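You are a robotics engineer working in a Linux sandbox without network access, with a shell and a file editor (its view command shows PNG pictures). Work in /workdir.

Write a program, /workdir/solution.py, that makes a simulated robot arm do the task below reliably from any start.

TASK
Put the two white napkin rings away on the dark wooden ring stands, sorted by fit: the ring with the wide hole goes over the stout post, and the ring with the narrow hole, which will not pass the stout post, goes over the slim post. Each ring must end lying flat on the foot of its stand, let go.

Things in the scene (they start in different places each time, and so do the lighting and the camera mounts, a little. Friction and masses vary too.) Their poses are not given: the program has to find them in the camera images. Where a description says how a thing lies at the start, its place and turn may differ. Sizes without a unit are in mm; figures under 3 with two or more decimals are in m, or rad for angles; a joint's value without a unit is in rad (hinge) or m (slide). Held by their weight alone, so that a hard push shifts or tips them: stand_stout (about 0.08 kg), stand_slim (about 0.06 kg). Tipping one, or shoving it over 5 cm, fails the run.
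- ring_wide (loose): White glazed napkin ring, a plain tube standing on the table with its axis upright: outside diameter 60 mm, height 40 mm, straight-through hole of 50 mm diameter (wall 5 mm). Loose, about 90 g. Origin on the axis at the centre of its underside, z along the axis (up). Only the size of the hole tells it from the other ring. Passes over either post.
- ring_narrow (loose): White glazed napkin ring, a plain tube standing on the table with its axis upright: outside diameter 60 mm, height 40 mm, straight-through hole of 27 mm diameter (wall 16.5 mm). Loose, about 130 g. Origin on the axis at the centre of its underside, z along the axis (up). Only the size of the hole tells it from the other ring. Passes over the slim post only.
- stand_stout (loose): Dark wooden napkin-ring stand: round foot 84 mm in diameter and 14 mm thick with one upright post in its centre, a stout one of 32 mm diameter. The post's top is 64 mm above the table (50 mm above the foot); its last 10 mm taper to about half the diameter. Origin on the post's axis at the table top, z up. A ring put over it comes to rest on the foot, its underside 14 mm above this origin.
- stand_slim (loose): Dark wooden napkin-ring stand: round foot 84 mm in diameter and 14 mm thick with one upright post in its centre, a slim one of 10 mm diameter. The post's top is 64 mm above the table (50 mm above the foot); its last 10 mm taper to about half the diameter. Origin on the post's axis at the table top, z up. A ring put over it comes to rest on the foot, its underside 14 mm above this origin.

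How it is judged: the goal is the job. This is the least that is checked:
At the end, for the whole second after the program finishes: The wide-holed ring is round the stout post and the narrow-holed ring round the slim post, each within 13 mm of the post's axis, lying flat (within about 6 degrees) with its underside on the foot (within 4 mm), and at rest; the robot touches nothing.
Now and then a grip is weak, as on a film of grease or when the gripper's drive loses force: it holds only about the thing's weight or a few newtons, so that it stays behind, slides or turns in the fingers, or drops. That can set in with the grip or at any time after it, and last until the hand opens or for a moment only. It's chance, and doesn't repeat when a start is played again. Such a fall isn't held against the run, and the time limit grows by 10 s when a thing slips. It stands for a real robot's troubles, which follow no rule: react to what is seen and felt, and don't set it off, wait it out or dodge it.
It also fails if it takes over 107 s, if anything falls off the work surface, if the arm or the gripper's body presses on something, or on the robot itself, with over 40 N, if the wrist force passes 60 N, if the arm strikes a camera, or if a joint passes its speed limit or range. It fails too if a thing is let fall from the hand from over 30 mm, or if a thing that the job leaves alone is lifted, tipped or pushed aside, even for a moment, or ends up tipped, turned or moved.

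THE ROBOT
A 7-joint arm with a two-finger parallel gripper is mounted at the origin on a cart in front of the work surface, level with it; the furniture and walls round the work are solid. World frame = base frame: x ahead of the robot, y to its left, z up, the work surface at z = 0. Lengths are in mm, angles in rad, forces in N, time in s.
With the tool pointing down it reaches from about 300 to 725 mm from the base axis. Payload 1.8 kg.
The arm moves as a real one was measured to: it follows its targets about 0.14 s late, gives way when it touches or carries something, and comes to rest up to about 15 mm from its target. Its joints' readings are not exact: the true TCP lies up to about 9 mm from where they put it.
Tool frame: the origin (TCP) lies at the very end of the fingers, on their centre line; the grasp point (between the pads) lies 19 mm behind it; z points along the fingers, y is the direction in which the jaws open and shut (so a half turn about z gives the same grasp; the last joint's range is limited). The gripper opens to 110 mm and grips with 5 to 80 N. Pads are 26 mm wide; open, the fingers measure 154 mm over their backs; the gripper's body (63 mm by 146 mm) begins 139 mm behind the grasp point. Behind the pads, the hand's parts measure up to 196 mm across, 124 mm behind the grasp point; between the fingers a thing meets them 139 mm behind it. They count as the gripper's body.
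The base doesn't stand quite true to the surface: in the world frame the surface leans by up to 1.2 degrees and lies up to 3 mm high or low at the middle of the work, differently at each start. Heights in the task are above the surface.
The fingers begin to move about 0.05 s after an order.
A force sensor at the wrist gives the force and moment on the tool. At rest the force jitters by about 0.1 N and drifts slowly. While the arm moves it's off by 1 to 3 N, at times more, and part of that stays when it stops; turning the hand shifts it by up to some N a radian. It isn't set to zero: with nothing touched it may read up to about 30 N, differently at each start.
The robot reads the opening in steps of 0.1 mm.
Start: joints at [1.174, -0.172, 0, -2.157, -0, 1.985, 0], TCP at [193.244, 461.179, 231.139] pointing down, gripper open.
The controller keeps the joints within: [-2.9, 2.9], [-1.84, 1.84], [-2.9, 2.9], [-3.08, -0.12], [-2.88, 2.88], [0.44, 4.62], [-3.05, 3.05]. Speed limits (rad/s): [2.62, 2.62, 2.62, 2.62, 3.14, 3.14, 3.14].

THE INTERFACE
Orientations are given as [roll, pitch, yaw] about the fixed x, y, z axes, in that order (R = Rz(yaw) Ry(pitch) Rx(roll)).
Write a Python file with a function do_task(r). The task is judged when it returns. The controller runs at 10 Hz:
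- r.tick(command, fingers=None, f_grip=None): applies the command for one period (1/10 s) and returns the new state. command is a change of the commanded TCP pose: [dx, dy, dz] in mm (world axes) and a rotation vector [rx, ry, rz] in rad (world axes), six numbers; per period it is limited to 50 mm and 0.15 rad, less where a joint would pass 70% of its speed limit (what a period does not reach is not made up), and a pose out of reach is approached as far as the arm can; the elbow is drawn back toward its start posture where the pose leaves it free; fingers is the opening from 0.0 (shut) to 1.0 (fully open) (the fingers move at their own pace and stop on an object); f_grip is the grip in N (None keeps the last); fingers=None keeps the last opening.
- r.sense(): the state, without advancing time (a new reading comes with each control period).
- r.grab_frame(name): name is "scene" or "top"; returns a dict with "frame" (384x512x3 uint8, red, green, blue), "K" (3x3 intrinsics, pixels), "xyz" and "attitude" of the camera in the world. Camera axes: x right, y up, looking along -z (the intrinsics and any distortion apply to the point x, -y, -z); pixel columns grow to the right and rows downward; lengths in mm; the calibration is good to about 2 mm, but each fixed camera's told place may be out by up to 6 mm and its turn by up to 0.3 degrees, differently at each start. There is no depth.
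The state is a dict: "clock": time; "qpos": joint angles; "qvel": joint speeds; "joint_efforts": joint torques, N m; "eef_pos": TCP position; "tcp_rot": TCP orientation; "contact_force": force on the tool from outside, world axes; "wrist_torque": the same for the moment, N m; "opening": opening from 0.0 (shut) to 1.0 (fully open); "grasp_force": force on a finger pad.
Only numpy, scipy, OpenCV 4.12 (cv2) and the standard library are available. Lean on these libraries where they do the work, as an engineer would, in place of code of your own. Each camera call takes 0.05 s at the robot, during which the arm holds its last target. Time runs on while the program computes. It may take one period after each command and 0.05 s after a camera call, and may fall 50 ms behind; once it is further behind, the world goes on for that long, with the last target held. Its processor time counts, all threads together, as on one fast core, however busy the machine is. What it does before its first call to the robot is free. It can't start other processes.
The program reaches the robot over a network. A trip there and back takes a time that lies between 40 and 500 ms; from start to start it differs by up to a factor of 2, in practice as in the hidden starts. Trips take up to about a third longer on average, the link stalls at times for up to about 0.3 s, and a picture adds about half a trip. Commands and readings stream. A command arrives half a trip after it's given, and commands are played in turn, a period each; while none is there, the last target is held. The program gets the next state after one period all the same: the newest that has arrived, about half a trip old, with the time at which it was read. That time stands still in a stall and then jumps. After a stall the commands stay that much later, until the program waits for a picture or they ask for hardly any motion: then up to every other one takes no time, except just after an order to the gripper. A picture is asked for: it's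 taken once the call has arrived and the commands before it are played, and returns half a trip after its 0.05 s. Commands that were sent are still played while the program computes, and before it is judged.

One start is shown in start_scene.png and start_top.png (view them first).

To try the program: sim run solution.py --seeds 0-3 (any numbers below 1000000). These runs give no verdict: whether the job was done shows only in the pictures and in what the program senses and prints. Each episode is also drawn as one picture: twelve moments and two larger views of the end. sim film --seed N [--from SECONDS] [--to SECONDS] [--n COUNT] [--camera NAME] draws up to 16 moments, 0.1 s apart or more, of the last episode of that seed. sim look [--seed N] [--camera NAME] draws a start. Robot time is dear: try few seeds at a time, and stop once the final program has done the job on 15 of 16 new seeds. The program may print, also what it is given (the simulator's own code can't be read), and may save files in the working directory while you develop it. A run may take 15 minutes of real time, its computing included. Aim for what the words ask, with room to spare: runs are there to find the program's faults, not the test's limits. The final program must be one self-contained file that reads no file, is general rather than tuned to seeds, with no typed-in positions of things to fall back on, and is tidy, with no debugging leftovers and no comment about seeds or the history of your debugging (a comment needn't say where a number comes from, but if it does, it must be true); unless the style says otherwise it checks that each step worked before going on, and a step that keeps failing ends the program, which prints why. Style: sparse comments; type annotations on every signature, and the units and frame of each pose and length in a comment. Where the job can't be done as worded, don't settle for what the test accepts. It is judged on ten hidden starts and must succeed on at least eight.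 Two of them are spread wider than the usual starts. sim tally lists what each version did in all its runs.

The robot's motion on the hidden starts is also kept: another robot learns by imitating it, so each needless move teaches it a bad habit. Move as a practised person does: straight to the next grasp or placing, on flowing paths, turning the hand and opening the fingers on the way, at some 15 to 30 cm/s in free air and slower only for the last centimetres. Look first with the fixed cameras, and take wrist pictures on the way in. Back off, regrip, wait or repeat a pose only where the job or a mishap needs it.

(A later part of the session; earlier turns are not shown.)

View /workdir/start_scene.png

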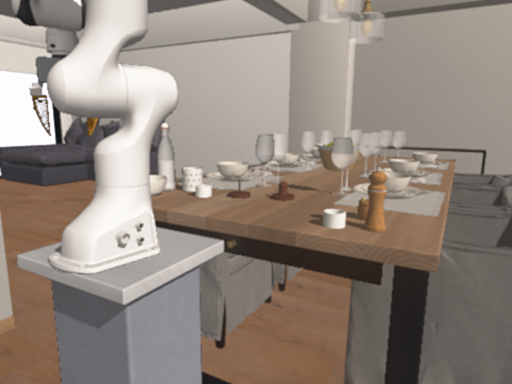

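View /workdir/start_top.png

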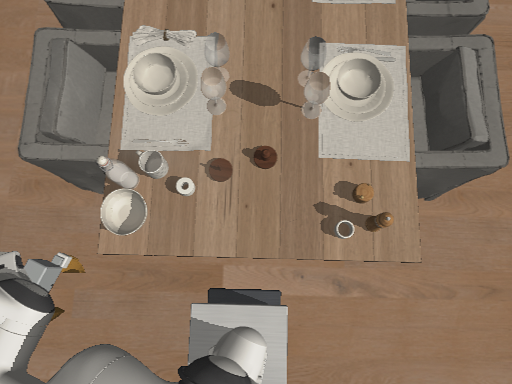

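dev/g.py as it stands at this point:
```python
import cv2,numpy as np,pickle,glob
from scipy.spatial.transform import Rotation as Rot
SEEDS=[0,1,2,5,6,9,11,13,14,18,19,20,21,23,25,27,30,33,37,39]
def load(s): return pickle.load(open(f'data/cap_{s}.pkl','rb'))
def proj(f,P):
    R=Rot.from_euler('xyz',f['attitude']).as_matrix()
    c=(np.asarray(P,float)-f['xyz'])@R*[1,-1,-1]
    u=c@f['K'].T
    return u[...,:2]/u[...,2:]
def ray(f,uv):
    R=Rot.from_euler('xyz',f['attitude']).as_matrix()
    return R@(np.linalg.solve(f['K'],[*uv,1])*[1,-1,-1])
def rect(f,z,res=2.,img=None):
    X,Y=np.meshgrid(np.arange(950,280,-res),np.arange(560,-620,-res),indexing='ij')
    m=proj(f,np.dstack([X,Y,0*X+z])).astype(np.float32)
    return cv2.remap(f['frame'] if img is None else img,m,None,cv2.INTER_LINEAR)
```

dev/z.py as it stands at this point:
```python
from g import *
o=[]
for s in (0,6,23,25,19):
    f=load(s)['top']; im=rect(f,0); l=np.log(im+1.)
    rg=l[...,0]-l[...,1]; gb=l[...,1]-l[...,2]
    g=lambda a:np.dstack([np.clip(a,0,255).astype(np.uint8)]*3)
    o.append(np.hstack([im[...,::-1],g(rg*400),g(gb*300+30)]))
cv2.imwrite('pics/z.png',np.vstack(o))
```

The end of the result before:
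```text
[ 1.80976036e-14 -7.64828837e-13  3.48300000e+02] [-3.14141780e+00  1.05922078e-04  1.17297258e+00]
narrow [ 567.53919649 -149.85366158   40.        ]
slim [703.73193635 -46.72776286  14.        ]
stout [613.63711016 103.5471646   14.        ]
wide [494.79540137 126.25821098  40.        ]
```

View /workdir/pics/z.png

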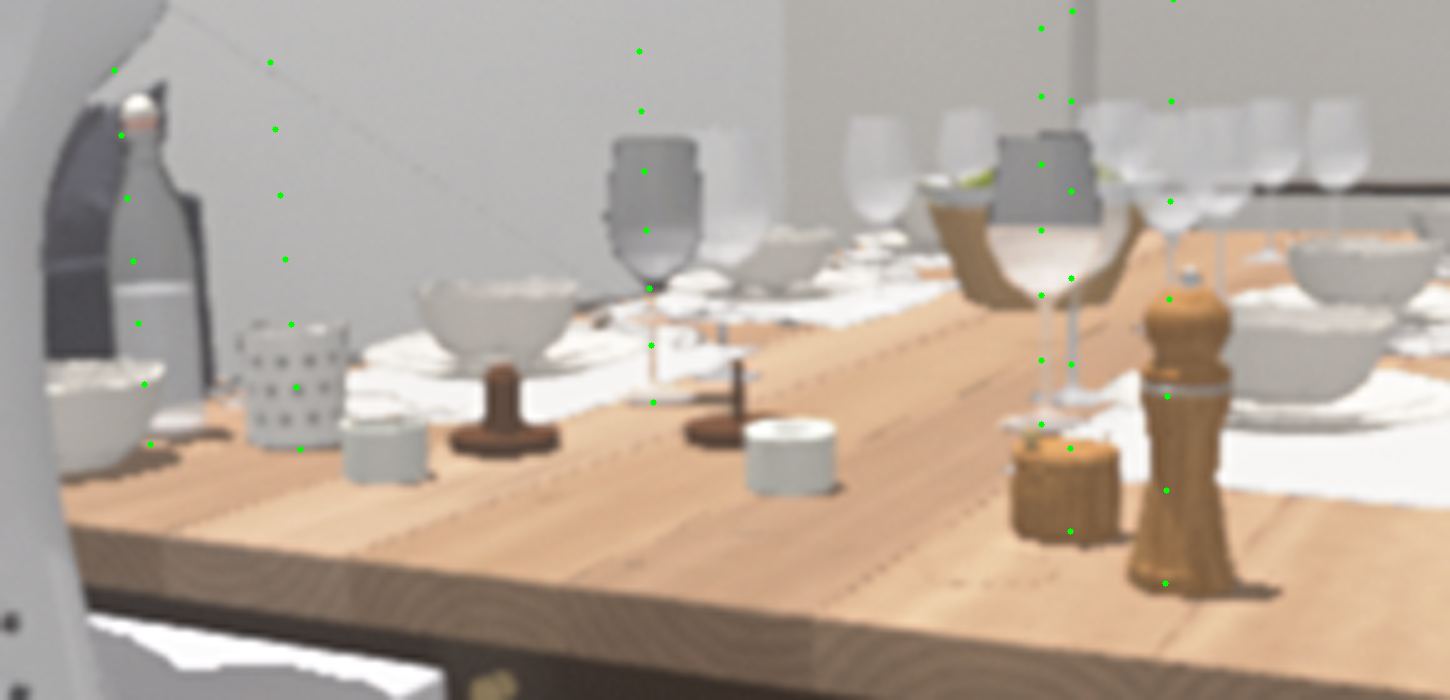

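```bash
cd /workdir; cat > dev/exp1.py <<'E'
import pickle, numpy as np
from scipy.spatial.transform import Rotation as Rot, Slerp
def ori(yaw,tilt): return Rot.from_euler('z',yaw)*Rot.from_euler('y',-tilt)*Rot.from_euler('x',np.pi)
def do_task(r):
    s=r.sense(); st={'p':s['eef_pos'].copy(),'R':Rot.from_euler('xyz',s['tcp_rot'])}
    log=[];pics=[]
    def tick(p,R,**k):
        s=r.tick(np.r_[p-st['p'],(R*st['R'].inv()).as_rotvec()],**k); st['p']=p;st['R']=R
        log.append((p,R.as_rotvec(),s)); return s
    def mv(p,R,T,**k):
        p0,R0=st['p'],st['R'];n=int(T*10);sl=Slerp([0,1],Rot.concatenate([R0,R]))
        for i in range(1,n+1):
            t=i/n;u=t**3*(10-15*t+6*t*t);tick(p0+(np.array(p)-p0)*u,sl(u),**k)
    def hold(n,**k):
        for i in range(n): tick(st['p'],st['R'],**k)
    def pic(): pics.append((r.grab_frame('top'),r.grab_frame('scene'),tick(st['p'],st['R'])))
    R=ori(-0.26,0.55); z=R.apply([0,0,1])
    g=np.array([567.5,-149.9,28])
    mv([500,50,200],ori(0.1,0.3),2.5)
    mv(g+19*z+[0,0,60],R,1.8,fingers=0.9);hold(8);pic()
    mv(g+19*z,R,1.0);hold(8);pic()
    hold(12,fingers=0.,f_grip=30)
    mv(g+19*z+[0,0,80],R,1.0);hold(5);pic()
    R=ori(-0.06,0.55); z=R.apply([0,0,1])
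    mv(np.array([703.7,-46.7,28+80])+19*z,R,1.3);hold(8);pic()
    R=ori(-0.06,0.0); z=R.apply([0,0,1])
    mv(np.array([703.7,-46.7,28+100])+19*z,R,1.3);hold(5);pic()
    pickle.dump((log,pics),open('data/exp1.pkl','wb'))
E
sim run dev/exp1.py --seeds 0; cat > dev/z.py <<'E'
from g import *
np.set_printoptions(precision=1,suppress=True,linewidth=200)
log,pics=pickle.load(open('data/exp1.pkl','rb'))
for i,(p,rv,s) in enumerate(log):
    print(i,round(s['clock'],2),p,s['eef_pos']-p,np.degrees((Rot.from_euler('xyz',s['tcp_rot'])*Rot.from_rotvec(rv).inv()).as_rotvec()),s['contact_force'],round(s['opening']*110,1),round(s['grasp_force'],1))
o=[np.hstack([cv2.resize(a['frame'][100:260,170:370,::-1],None,fx=2.5,fy=2.5),cv2.resize(b['frame'][70:230,170:370,::-1],None,fx=2.5,fy=2.5)]) for a,b,s in pics]
cv2.imwrite('pics/z.png',np.vstack(o))
E
python3 dev/z.py
```

View /workdir/pics/z.png

```text
seed 0: ran (19.76 s)
  peaks (forces smoothed over 0.04 s; joint_speed as a share of its limit): {'wrist_N': 2.77, 'joint_speed': 0.62}
seed 0 drawn, picture: /workdir/pics/film_23_0.png
1 run
0 0.0 [194.  460.9 231. ] [-0.2  0.2  0. ] [-0.  0.  0.] [ 2.4  4.6 -7.7] 110.0 0.0
1 0.08 [195.2 459.3 230.8] [-1.4  1.9  0.1] [-0.   0.1  0.3] [ 2.3  4.4 -7.5] 110.0 0.0
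2 0.17 [198.2 455.3 230.5] [-4.4  5.9  0.4] [-0.2  0.2  0.9] [ 2.4  4.7 -7.6] 110.0 0.0
3 0.26 [203.5 448.1 230. ] [-9.7 13.1  1. ] [-0.3  0.5  1.9] [ 2.3  4.8 -7.6] 110.0 0.0
4 0.37 [211.5 437.4 229.2] [-17.4  23.7   1.8] [-0.6  0.8  3.5] [ 2.   4.7 -7.5] 110.0 0.0
5 0.47 [222.3 422.8 228.1] [-27.2  37.6   2.7] [-1.   1.4  5.5] [ 2.   4.7 -7.5] 110.0 0.0
6 0.58 [235.9 404.6 226.7] [-38.2  53.3   2.6] [-1.6  2.2  7.8] [ 0.7  5.2 -8. ] 110.0 0.0
7 0.66 [252.1 382.8 225.1] [-51.3  72.2   2.5] [-2.2  3.1 10.5] [ 1.4  5.7 -7.4] 110.0 0.0
8 0.75 [270.6 358.  223.2] [-63.2  91.2   2. ] [-2.7  4.  13. ] [ 0.1  4.7 -6.9] 110.0 0.0
9 0.88 [291.  330.7 221.2] [-67.9 102.8   1.3] [-3.2  4.6 14.4] [ 0.9  4.9 -8.6] 110.0 0.0
10 0.97 [312.8 301.4 218.9] [-76.8 117.7   2.5] [-3.6  5.1 16.6] [ 0.5  4.4 -8.9] 110.0 0.0
11 1.07 [335.4 271.  216.7] [-80.1 124.8   3.9] [-3.9  5.4 17.7] [ 2.2  7.1 -7.2] 110.0 0.0
12 1.16 [358.4 240.2 214.3] [-86.5 134.6   5.6] [-4.1  5.8 19.3] [ 3.1  5.7 -7.6] 110.0 0.0
13 1.26 [381.  209.8 212. ] [-88.  136.9   6.8] [-4.2  6.  19.8] [ 1.5  5.2 -7.7] 110.0 0.0
14 1.38 [402.8 180.5 209.8] [-83.9 130.5   6.9] [-4.   5.8 19.2] [ 2.6  7.1 -9.1] 110.0 0.0
15 1.48 [423.2 153.2 207.8] [-79.9 123.4   6.6] [-3.7  5.6 18.5] [ 4.2  4.8 -6.3] 110.0 0.0
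16 1.56 [441.7 128.3 205.9] [-82.4 124.7   6.7] [-3.7  5.7 18.9] [ 1.6  5.2 -6.9] 110.0 0.0
17 1.68 [457.8 106.6 204.3] [-72.6 108.7   5.4] [-3.1  5.1 16.8] [ 2.5  4.1 -8. ] 110.0 0.0
18 1.78 [471.4  88.3 202.9] [-65.9  97.8   4.4] [-2.6  4.6 15.2] [ 0.4  5.1 -8.4] 110.0 0.0
19 1.86 [482.3  73.8 201.8] [-62.4  91.4   4.1] [-2.3  4.3 14.4] [ 5.2  2.3 -8.3] 110.0 0.0
20 1.96 [490.3  63.1 201. ] [-53.7  76.2   4.4] [-1.7  3.5 12.2] [ 4.9  2.1 -7.9] 110.0 0.0
21 2.08 [495.6  55.9 200.4] [-43.2  57.5   5.6] [-0.9  2.6  9.5] [ 3.3  3.3 -7.8] 110.0 0.0
22 2.16 [498.6  51.9 200.1] [-36.5  46.3   6. ] [-0.4  2.   7.9] [ 2.3  3.6 -7.7] 110.0 0.0
23 2.27 [499.8  50.2 200. ] [-26.5  30.3   4.1] [-0.   1.2  5.5] [ 4.4  4.2 -6.6] 110.0 0.0
24 2.38 [500.  50. 200.] [-19.7  18.7   1.3] [0.1 0.8 3.8] [ 2.4  3.  -7.5] 110.0 0.0
25 2.44 [500.1  49.7 199.8] [-16.2  12.8  -0.2] [0.1 0.6 3. ] [ 3.2  4.4 -8.4] 110.0 0.0
26 2.57 [500.9  47.7 198.5] [-11.8   6.7  -1. ] [-0.   0.5  2.2] [ 3.4  3.3 -7.2] 110.0 0.0
27 2.68 [502.7  42.8 195.4] [-10.9   7.5   1.5] [-0.1  0.8  2.1] [ 3.2  3.6 -7.8] 110.0 0.0
28 2.77 [505.9  34.5 190.2] [-13.2  15.1   6.8] [-0.1  1.4  2.8] [ 3.6  4.3 -7.8] 103.7 0.0
29 2.88 [510.4  22.7 182.7] [-17.2  27.1  14.6] [-0.   2.2  3.7] [ 3.1  3.8 -7.5] 99.5 0.0
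30 2.98 [516.2   7.5 173.1] [-21.7  41.3  24.4] [0. 3. 5.] [ 3.1  4.2 -7.2] 99.1 0.0
31 3.08 [523.  -10.4 161.7] [-25.3  55.6  35.4] [0.1 3.9 6.3] [ 3.1  5.3 -6.4] 99.0 0.0
32 3.17 [530.6 -30.3 149.1] [-27.7  68.5  45.8] [0.2 4.7 7.5] [ 2.9  4.3 -7.4] 99.0 0.0
33 3.25 [538.5 -51.2 135.9] [-31.4  82.2  55.2] [0.3 5.6 8.7] [ 3.4  4.1 -6.1] 99.0 0.0
34 3.38 [546.5 -72.1 122.7] [-31.3  85.9  57.3] [0.6 5.7 8.8] [ 2.8  3.9 -7.7] 99.0 0.0
35 3.48 [554.1 -92.  110.1] [-32.4  89.8  58.9] [0.8 5.8 9. ] [ 3.3  5.6 -7.5] 99.0 0.0
36 3.58 [ 560.9 -110.    98.7] [-32.8  90.8  59.1] [1.  5.8 9. ] [ 3.7  3.2 -7.2] 99.0 0.0
37 3.68 [ 566.7 -125.1   89.1] [-30.6  83.8  54.8] [1.1 5.3 8.2] [ 3.2  3.3 -6.7] 99.0 0.0
38 3.76 [ 571.2 -137.    81.6] [-29.6  79.7  52.5] [1.  5.  7.8] [ 3.9  3.2 -6.1] 99.0 0.0
39 3.88 [ 574.4 -145.3   76.4] [-24.1  61.8  41.7] [0.6 3.9 6.3] [ 4.6  3.2 -7.3] 99.0 0.0
40 3.98 [ 576.2 -150.1   73.3] [-20.5  48.9  32.1] [0.7 3.  4.6] [ 2.2  3.5 -6.3] 99.0 0.0
41 4.08 [ 577.  -152.1   72. ] [-17.5  36.   21.7] [1.  2.2 3. ] [ 3.7  1.8 -7.3] 99.0 0.0
42 4.15 [ 577.1 -152.5   71.8] [-15.8  27.4  15.6] [1.  1.7 2.1] [ 3.3  1.7 -8.2] 99.0 0.0
43 4.28 [ 577.1 -152.5   71.8] [-11.7  15.3   6.7] [0.4 1.  1.1] [ 3.1  3.1 -7.4] 99.0 0.0
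44 4.38 [ 577.1 -152.5   71.8] [-9.1 11.3  2.3] [0.2 0.8 0.8] [ 2.6  4.2 -7.5] 99.0 0.0
45 4.47 [ 577.1 -152.5   71.8] [-7.4  8.5 -0.5] [0.3 0.8 0.5] [ 3.3  4.1 -8.1] 99.0 0.0
46 4.55 [ 577.1 -152.5   71.8] [-6.9  6.5 -1.7] [0.3 0.7 0.3] [ 3.7  3.9 -7.6] 99.0 0.0
47 4.68 [ 577.1 -152.5   71.8] [-6.5  5.2 -1.4] [0.4 0.7 0.1] [ 2.7  3.  -6.7] 99.0 0.0
48 4.78 [ 577.1 -152.5   71.8] [-6.2  5.5 -1.2] [0.4 0.6 0.2] [ 2.9  3.2 -7. ] 99.0 0.0
49 4.88 [ 577.1 -152.5   71.8] [-6.   5.9 -1.1] [0.4 0.6 0.2] [ 3.1  3.5 -7.1] 99.0 0.0
50 4.98 [ 577.1 -152.5   71.8] [-5.9  6.  -1.1] [0.3 0.6 0.4] [ 3.3  3.6 -7.2] 99.0 0.0
51 5.92 [ 577.1 -152.5   71.8] [-4.9  6.1 -0.5] [0.  0.6 0.8] [ 3.2  3.6 -7.1] 99.0 0.0
52 6.03 [ 577.1 -152.5   71.3] [-4.9  6.1 -0. ] [0.  0.6 0.8] [ 3.2  3.5 -7.1] 99.0 0.0
53 6.14 [ 577.1 -152.5   68.3] [-4.9  6.1  2.9] [0.  0.6 0.8] [ 3.   3.5 -7.1] 99.0 0.0
54 6.24 [ 577.1 -152.5   62. ] [-4.7  6.3  9.3] [0.  0.6 0.8] [ 2.8  3.7 -7.2] 99.0 0.0
55 6.33 [ 577.1 -152.5   52.8] [-4.5  6.3 18.7] [0.  0.6 0.8] [ 3.1  3.5 -7.1] 99.0 0.0
56 6.44 [ 577.1 -152.5   41.8] [-4.3  5.8 29.6] [0.  0.6 0.8] [ 2.9  3.7 -7.2] 99.0 0.0
57 6.53 [ 577.1 -152.5   30.8] [-4.1  5.2 39.7] [-0.   0.6  0.8] [ 2.6  3.  -6.5] 99.0 0.0
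58 6.61 [ 577.1 -152.5   21.6] [-3.8  4.7 46.9] [-0.1  0.5  0.8] [ 2.9  3.5 -6.5] 99.0 0.0
59 6.72 [ 577.1 -152.5   15.3] [-3.6  4.  46.3] [-0.2  0.4  0.8] [ 3.9  3.3 -5.8] 99.0 0.0
60 6.83 [ 577.1 -152.5   12.3] [-4.3  3.4 38.5] [-0.3  0.5  0.7] [ 3.8  2.9 -6.1] 99.0 0.0
61 6.93 [ 577.1 -152.5   11.8] [-5.9  3.2 27. ] [-0.4  0.6  0.7] [ 3.2  3.6 -6.2] 99.0 0.0
62 7.04 [ 577.1 -152.5   11.8] [-8.2  3.4 14.4] [-0.4  0.8  0.6] [ 3.   3.  -6.9] 99.0 0.0
63 7.12 [ 577.1 -152.5   11.8] [-9.3  4.   6.6] [-0.4  0.9  0.6] [ 2.5  3.8 -6.8] 99.0 0.0
64 7.24 [ 577.1 -152.5   11.8] [-8.9  4.9  0.4] [-0.3  1.   0.6] [ 2.   3.6 -5.6] 99.0 1.5
65 7.34 [ 577.1 -152.5   11.8] [-7.1  5.   0.8] [-0.3  0.7  0.6] [ 2.6  3.  -4.9] 99.0 0.9
66 7.44 [ 577.1 -152.5   11.8] [-5.7  5.2  1.7] [-0.3  0.6  0.7] [ 2.7  3.8 -6.7] 99.0 0.2
67 7.53 [ 577.1 -152.5   11.8] [-5.3  5.2  1.9] [-0.3  0.5  0.7] [ 3.2  3.6 -6.8] 99.0 0.1
68 7.64 [ 577.1 -152.5   11.8] [-5.2  4.9  2. ] [-0.3  0.5  0.7] [ 3.2  3.7 -7. ] 99.0 0.1
69 7.72 [ 577.1 -152.5   11.8] [-5.2  4.5  2. ] [-0.3  0.5  0.7] [ 3.4  3.9 -7. ] 99.0 0.1
70 8.72 [ 577.1 -152.5   11.8] [-5.4  2.3  2.2] [-0.3  0.5  0.6] [ 3.3  3.7 -7. ] 99.0 0.1
71 8.81 [ 577.1 -152.5   11.8] [-5.4  2.3  2.2] [-0.3  0.5  0.6] [ 3.2  3.5 -6.8] 99.0 0.1
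72 8.92 [ 577.1 -152.5   11.8] [-5.4  2.3  2.2] [-0.3  0.5  0.6] [ 3.1  3.6 -7. ] 99.0 0.1
73 9.01 [ 577.1 -152.5   11.8] [-5.4  2.3  2.2] [-0.3  0.5  0.6] [ 3.2  3.7 -6.9] 99.0 0.0
74 9.12 [ 577.1 -152.5   11.8] [-5.4  2.1  2.2] [-0.3  0.5  0.6] [ 3.2  3.7 -6.8] 76.2 0.0
75 9.18 [ 577.1 -152.5   11.8] [-5.4  2.   2.2] [-0.2  0.5  0.6] [ 3.2  3.3 -6.5] 56.5 29.8
76 9.31 [ 577.1 -152.5   11.8] [-5.4  1.6  2.2] [-0.2  0.4  0.5] [ 3.2  3.5 -7.1] 56.5 29.9
77 9.43 [ 577.1 -152.5   11.8] [-5.3  1.5  2.2] [-0.2  0.4  0.5] [ 3.   3.8 -6.9] 56.5 29.9
78 9.52 [ 577.1 -152.5   11.8] [-5.3  1.5  2.2] [-0.2  0.4  0.5] [ 3.   3.6 -7.1] 56.5 29.9
79 9.6 [ 577.1 -152.5   11.8] [-5.3  1.5  2.2] [-0.2  0.4  0.5] [ 3.1  3.7 -6.9] 56.5 29.9
80 9.72 [ 577.1 -152.5   11.8] [-5.3  1.5  2.2] [-0.2  0.4  0.5] [ 2.8  3.7 -7.2] 56.5 29.9
81 9.8 [ 577.1 -152.5   11.8] [-5.2  1.4  2.2] [-0.2  0.4  0.5] [ 3.   3.8 -7.1] 56.5 29.9
82 9.92 [ 577.1 -152.5   11.8] [-5.2  1.4  2.2] [-0.2  0.4  0.5] [ 2.9  3.7 -7. ] 56.5 29.9
83 10.03 [ 577.1 -152.5   12.5] [-5.2  1.4  1.5] [-0.2  0.4  0.5] [ 3.   3.7 -7.3] 56.5 29.9
84 10.09 [ 577.1 -152.5   16.4] [-5.2  1.4 -2.4] [-0.2  0.4  0.5] [ 2.9  3.6 -6.8] 56.5 29.9
85 10.22 [ 577.1 -152.5   24.8] [ -5.1   1.4 -10.8] [-0.2  0.4  0.5] [ 2.9  3.8 -6.8] 56.5 29.9
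86 10.3 [ 577.1 -152.5   37.2] [ -5.1   1.4 -23.2] [-0.2  0.4  0.5] [ 3.   3.5 -6.9] 56.5 29.9
87 10.42 [ 577.1 -152.5   51.8] [ -5.1   1.4 -37.8] [-0.2  0.4  0.5] [ 2.9  3.6 -6.8] 56.5 29.9
88 10.51 [ 577.1 -152.5   66.4] [ -4.9   1.3 -52.3] [-0.2  0.4  0.5] [ 2.9  3.6 -7.7] 56.5 29.9
89 10.62 [ 577.1 -152.5   78.8] [ -4.4   1.  -64.1] [-0.2  0.6  0.5] [ 3.2  3.2 -9. ] 56.5 29.9
90 10.72 [ 577.1 -152.5   87.2] [ -3.2   0.5 -67.3] [-0.1  0.8  0.5] [ 3.6  3.  -9.3] 56.5 29.9
91 10.82 [ 577.1 -152.5   91.1] [ -1.5  -0.2 -61.4] [-0.1  0.9  0.6] [ 2.7  2.  -9.3] 56.5 29.9
92 10.9 [ 577.1 -152.5   91.8] [  0.2  -0.8 -49.7] [-0.2  0.9  0.6] [ 4.2  2.7 -8.9] 56.5 29.9
93 11.02 [ 577.1 -152.5   91.8] [  2.2  -1.8 -30.7] [-0.3  0.7  0.6] [ 3.8  2.7 -7.3] 56.5 29.9
94 11.12 [ 577.1 -152.5   91.8] [  3.9  -1.8 -15.7] [-0.4  0.5  0.7] [ 2.5  2.9 -7.2] 56.5 29.9
95 11.21 [ 577.1 -152.5   91.8] [ 4.8 -1.3 -8.1] [-0.3  0.3  0.6] [ 2.8  4.5 -8. ] 56.5 29.9
96 11.32 [ 577.1 -152.5   91.8] [ 5.2 -1.  -3.9] [-0.3  0.2  0.6] [ 2.7  3.5 -7.6] 56.5 29.9
97 11.42 [ 577.1 -152.5   91.8] [ 4.7 -1.1 -4.2] [-0.3  0.3  0.6] [ 3.2  2.8 -8.9] 56.5 29.9
98 12.38 [ 577.1 -152.5   91.8] [ 2.8 -0.3 -6.1] [-0.2  0.5  0.6] [ 3.2  3.7 -8.5] 56.5 29.9
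99 12.47 [ 577.6 -152.    91.8] [ 2.2 -0.7 -6.1] [-0.2  0.5  0.5] [ 3.2  3.6 -8. ] 56.5 29.9
100 12.57 [ 581.  -149.5   91.8] [-1.1 -3.3 -6.1] [-0.2  0.5  0.2] [ 3.3  3.5 -8.1] 56.5 29.9
101 12.66 [ 588.6 -143.6   91.8] [-8.7 -9.1 -6.1] [-0.2  0.5 -0.4] [ 3.5  3.6 -7.9] 56.5 29.9
102 12.78 [ 600.8 -134.2   91.8] [-20.9 -18.3  -6.1] [-0.2  0.5 -1.4] [ 3.2  3.6 -8.4] 56.5 29.9
103 12.88 [ 616.9 -121.8   91.8] [-36.8 -30.3  -6.1] [-0.3  0.5 -2.7] [ 3.   3.6 -8.2] 56.5 29.9
104 12.98 [ 635.5 -107.4   91.8] [-55.  -42.9  -6.1] [-0.3  0.5 -4. ] [ 2.9  2.4 -8. ] 56.5 29.9
105 13.07 [655.2 -92.3  91.8] [-72.6 -53.4  -5.4] [-0.4  0.5 -5.1] [ 3.1  3.  -8.8] 56.5 29.9
106 13.18 [673.9 -77.9  91.8] [-83.7 -57.7  -2.7] [-0.3  0.5 -5.6] [ 1.9  3.4 -7.9] 56.5 29.9
107 13.26 [689.9 -65.5  91.8] [-90.4 -60.6  -0.2] [-0.3  0.5 -6. ] [ 2.   3.9 -8. ] 56.5 29.9
108 13.36 [702.1 -56.2  91.8] [-86.2 -55.2   2.5] [-0.3  0.4 -5.5] [ 3.8  3.  -8.6] 56.5 29.9
109 13.48 [709.7 -50.3  91.8] [-70.1 -41.3   4. ] [-0.2  0.3 -4.1] [ 1.5  4.7 -7.9] 56.5 29.9
110 13.57 [713.1 -47.7  91.8] [-57.5 -31.1   3.6] [-0.1  0.3 -3.1] [ 2.7  4.8 -8.6] 56.5 29.9
111 13.67 [713.6 -47.3  91.8] [-40.6 -18.2   2.3] [ 0.   0.3 -1.9] [ 3.8  3.9 -8.1] 56.5 29.9
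112 13.78 [713.6 -47.3  91.8] [-25.1  -7.2   0.3] [ 0.1  0.3 -0.9] [ 3.5  3.6 -7. ] 56.5 29.9
113 13.88 [713.6 -47.3  91.8] [-15.1  -0.9  -1.4] [ 0.2  0.3 -0.3] [ 3.   4.4 -8.5] 56.5 29.9
114 13.98 [713.6 -47.3  91.8] [-9.   1.8 -2.9] [ 0.3  0.3 -0.1] [ 3.2  4.  -7.3] 56.5 29.9
115 14.08 [713.6 -47.3  91.8] [-6.9  1.9 -3.6] [ 0.3  0.3 -0. ] [ 3.3  3.8 -7.8] 56.5 29.9
116 14.17 [713.6 -47.3  91.8] [-6.6  1.9 -3.8] [ 0.3  0.3 -0. ] [ 3.   3.9 -8.1] 56.5 29.9
117 14.28 [713.6 -47.3  91.8] [-6.6  1.8 -3.8] [ 0.3  0.3 -0. ] [ 2.9  3.9 -8.3] 56.5 29.9
118 14.36 [713.6 -47.3  91.8] [-6.6  1.8 -3.8] [ 0.3  0.3 -0. ] [ 2.9  3.8 -8.3] 56.5 29.9
119 14.47 [713.6 -47.3  91.8] [-6.6  1.9 -3.8] [ 0.3  0.3 -0. ] [ 3.   3.6 -8.2] 56.5 29.9
120 15.41 [713.6 -47.3  91.8] [-6.6  1.8 -3.8] [ 0.3  0.3 -0. ] [ 3.1  3.6 -8.1] 56.5 29.9
121 15.5 [713.6 -47.3  91.9] [-6.5  1.8 -3.8] [ 0.3  0.2 -0. ] [ 3.2  3.5 -8.3] 56.5 29.9
122 15.62 [713.3 -47.3  92.3] [-6.3  1.8 -4.3] [ 0.2 -0.6 -0. ] [ 3.1  3.6 -8.1] 56.5 29.9
123 15.72 [712.8 -47.2  93.3] [-5.8  1.8 -5.2] [ 0.1 -2.3 -0. ] [ 3.1  3.7 -8.2] 56.5 29.9
124 15.82 [711.9 -47.2  94.8] [-5.   1.8 -6.9] [-0.  -5.1 -0.1] [ 2.9  3.6 -8.1] 56.5 29.9
125 15.93 [710.7 -47.1  96.8] [-4.7  1.8 -9.7] [-0.2 -8.4 -0.1] [ 3.2  3.9 -9. ] 56.5 29.9
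126 16.02 [709.4 -47.   99.2] [ -4.9   1.8 -13.3] [ -0.4 -11.7  -0.1] [ 2.3  3.4 -8.6] 56.5 29.9
127 16.11 [707.9 -47.  101.6] [ -5.6   1.9 -16.7] [ -0.6 -14.4  -0.1] [ 2.9  3.7 -8.5] 56.5 29.9
128 16.21 [706.6 -46.9 104. ] [ -7.3   2.1 -18.3] [ -0.6 -15.8  -0. ] [ 3.2  2.8 -9.7] 56.5 29.9
129 16.32 [705.4 -46.8 106. ] [-10.5   2.5 -15.5] [ -0.5 -15.2  -0. ] [ 3.8  3.5 -8.8] 56.5 29.9
130 16.4 [704.5 -46.8 107.6] [-12.2   2.9 -12.3] [ -0.5 -14.9  -0. ] [ 1.6  2.7 -7.9] 56.5 29.9
131 16.52 [704.  -46.7 108.5] [-14.9   3.8  -4.9] [ -0.1 -11.5   0.1] [ 2.9  4.7 -7.7] 56.5 29.9
132 16.62 [703.7 -46.7 108.9] [-15.7   4.4  -0.5] [ 0.1 -8.7  0.1] [ 3.   3.2 -8.7] 56.5 29.9
133 16.73 [703.7 -46.7 109. ] [-13.7   4.7   2.2] [ 0.4 -5.7  0.1] [ 3.7  4.7 -8.3] 56.5 29.9
134 16.79 [703.7 -46.7 109. ] [-13.    4.9   1.9] [ 0.6 -4.   0.1] [ 3.5  3.7 -8.6] 56.5 29.9
135 16.93 [703.7 -46.7 109. ] [-10.6   4.9  -0.5] [ 0.8 -1.5  0.2] [ 4.2  3.5 -9. ] 56.5 29.9
136 17.02 [703.7 -46.7 109. ] [-7.7  4.7 -2.7] [ 0.9 -0.6  0.2] [ 3.4  3.8 -8. ] 56.5 29.9
137 17.12 [703.7 -46.7 109. ] [-5.4  4.6 -4.4] [ 0.9 -0.3  0.2] [ 3.7  4.  -8.3] 56.5 29.9
138 17.22 [703.7 -46.7 109. ] [-4.1  4.5 -5.3] [ 0.9 -0.2  0.2] [ 3.5  3.7 -9.3] 56.5 29.9
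139 18.18 [703.7 -46.7 109. ] [-3.5  4.4 -4.3] [ 0.8 -0.1  0.2] [ 3.1  3.5 -9.1] 56.5 29.9
```

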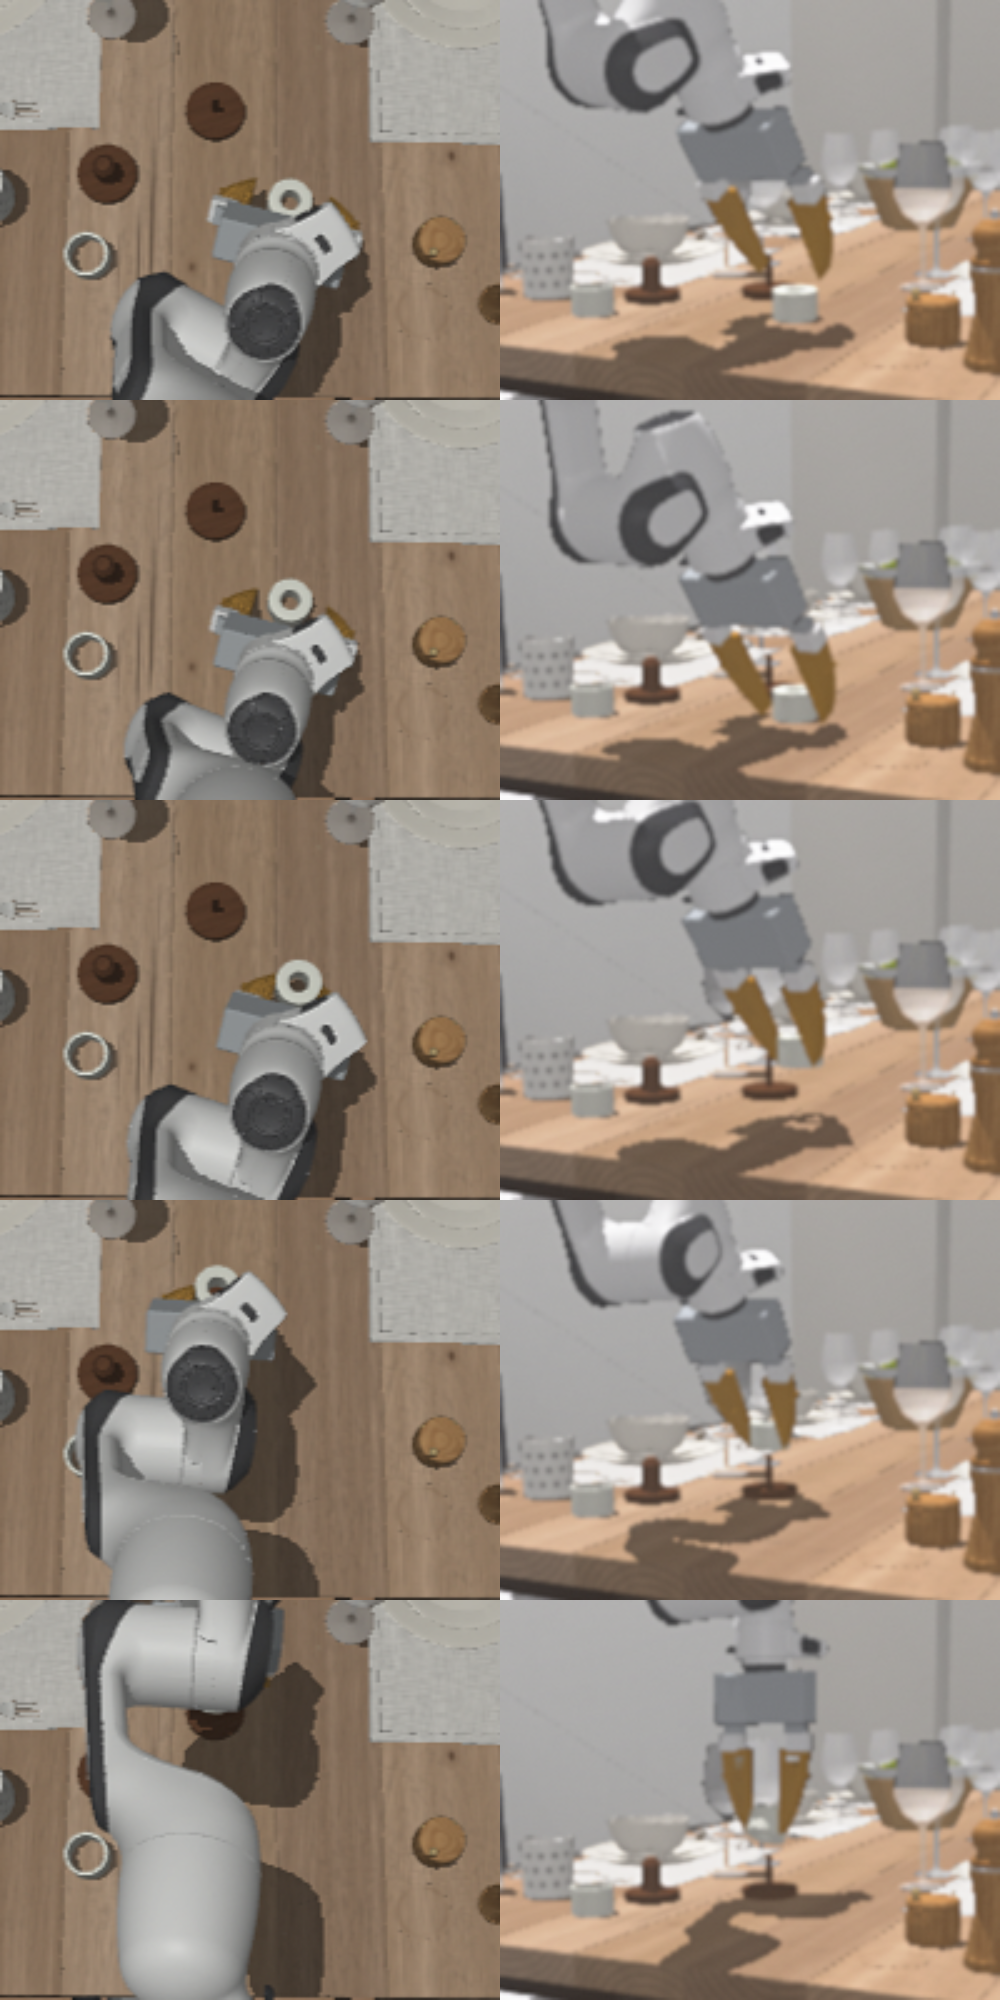

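```bash
cd /workdir; cat > dev/exp2.py <<'E'
import pickle, numpy as np
from scipy.spatial.transform import Rotation as Rot, Slerp
def ori(yaw,tilt): return Rot.from_euler('z',yaw)*Rot.from_euler('y',-tilt)*Rot.from_euler('x',np.pi)
def do_task(r):
    s=r.sense(); st={'p':s['eef_pos'].copy(),'R':Rot.from_euler('xyz',s['tcp_rot'])}
    log=[];pics=[]
    def tick(p,R,**k):
        s=r.tick(np.r_[p-st['p'],(R*st['R'].inv()).as_rotvec()],**k); st['p']=p;st['R']=R
        log.append((p,R.as_rotvec(),s)); return s
    def mv(p,R,T,**k):
        p0,R0=st['p'],st['R'];n=int(T*10);sl=Slerp([0,1],Rot.concatenate([R0,R]))
        for i in range(1,n+1):
            t=i/n;u=t**3*(10-15*t+6*t*t);tick(p0+(np.array(p)-p0)*u,sl(u),**k)
    def hold(n,**k):
        for i in range(n): tick(st['p'],st['R'],**k)
    def pic(): pics.append((r.grab_frame('top'),r.grab_frame('scene'),tick(st['p'],st['R'])))
    mv([500,50,260],ori(0.1,0.3),2.5,fingers=.9)
    mv([480,-100,160],ori(-1.4,0.5),2.5);hold(3)
    mv([480,-100,100],ori(-1.4,0.5),1.2);hold(5);pic()
    mv([650,-50,160],ori(-1.0,0.55),1.5);hold(3)
    mv([650,-50,110],ori(-1.0,0.55),1.2);hold(5);pic()
    mv([600,100,160],ori(0.9,0.55),3);hold(3)
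    mv([600,100,110],ori(0.9,0.55),1.2);hold(5);pic()
    mv([750,-50,650],ori(0,1.5),3.5);hold(5);pic()
    pickle.dump((log,pics),open('data/exp2.pkl','wb'))
E
sim run dev/exp2.py --seeds 0; cat > dev/z.py <<'E'
from g import *
log,pics=pickle.load(open('data/exp2.pkl','rb'))
np.set_printoptions(precision=2,suppress=True,linewidth=200)
o=[]
def box(y0,y1,x,z0,z1,y0b=None,y1b=None):
    return np.array([[sx*x,y,-z] for sx in(-1,1) for y,z in((y0,z0),(y1,z0),(y0 if y0b is None else y0b,z1),(y1 if y1b is None else y1b,z1))],float)
for a,b,s in pics:
    print(s['qpos'])
    R=Rot.from_euler('xyz',s['tcp_rot']);h=s['opening']*55
    parts=[box(-73,73,31.5,158,235)]+[p*[1,k,1] for k in(-1,1) for p in (box(h,h+4,13,0,125,h,h+36),box(h,h+43,16,125,158))]
    row=[]
    for f in (a,b):
        c=proj(f,s['eef_pos']+R.apply([0,0,-120]));W=170 if f is b or s['eef_pos'][2]<500 else 230
        k=680/W
        M=np.array([[k,0,340-k*c[0]],[0,k,340-k*c[1]]])
        im=cv2.warpAffine(f['frame'][...,::-1].copy(),M,(680,680),flags=cv2.INTER_CUBIC)
        for p in parts:
            u=(proj(f,s['eef_pos']+R.apply(p))-c)*k+340
            cv2.polylines(im,[cv2.convexHull(u.astype(np.int32))],True,(0,255,0),1)
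        row.append(im)
    o.append(np.hstack(row))
cv2.imwrite('pics/z.png',np.vstack(o[:2]));cv2.imwrite('pics/z2.png',np.vstack(o[2:]))
E
python3 dev/z.py
```

View /workdir/pics/z.png

View /workdir/pics/z2.png

```text
seed 0: ran (24.92 s)
  peaks (forces smoothed over 0.04 s; joint_speed as a share of its limit): {'wrist_N': 1.17, 'joint_speed': 0.72}
seed 0 drawn, picture: /workdir/pics/film_24_0.png
1 run
[-0.11 -0.07  0.16 -2.48 -0.68  2.33  1.95]
[ 0.12  0.24 -0.02 -2.1  -0.78  2.44  1.67]
[ 0.17  0.05 -0.07 -2.42  0.92  2.8  -1.36]
[-1.1  -0.29  1.05 -1.82  1.97  3.18 -1.49]
```

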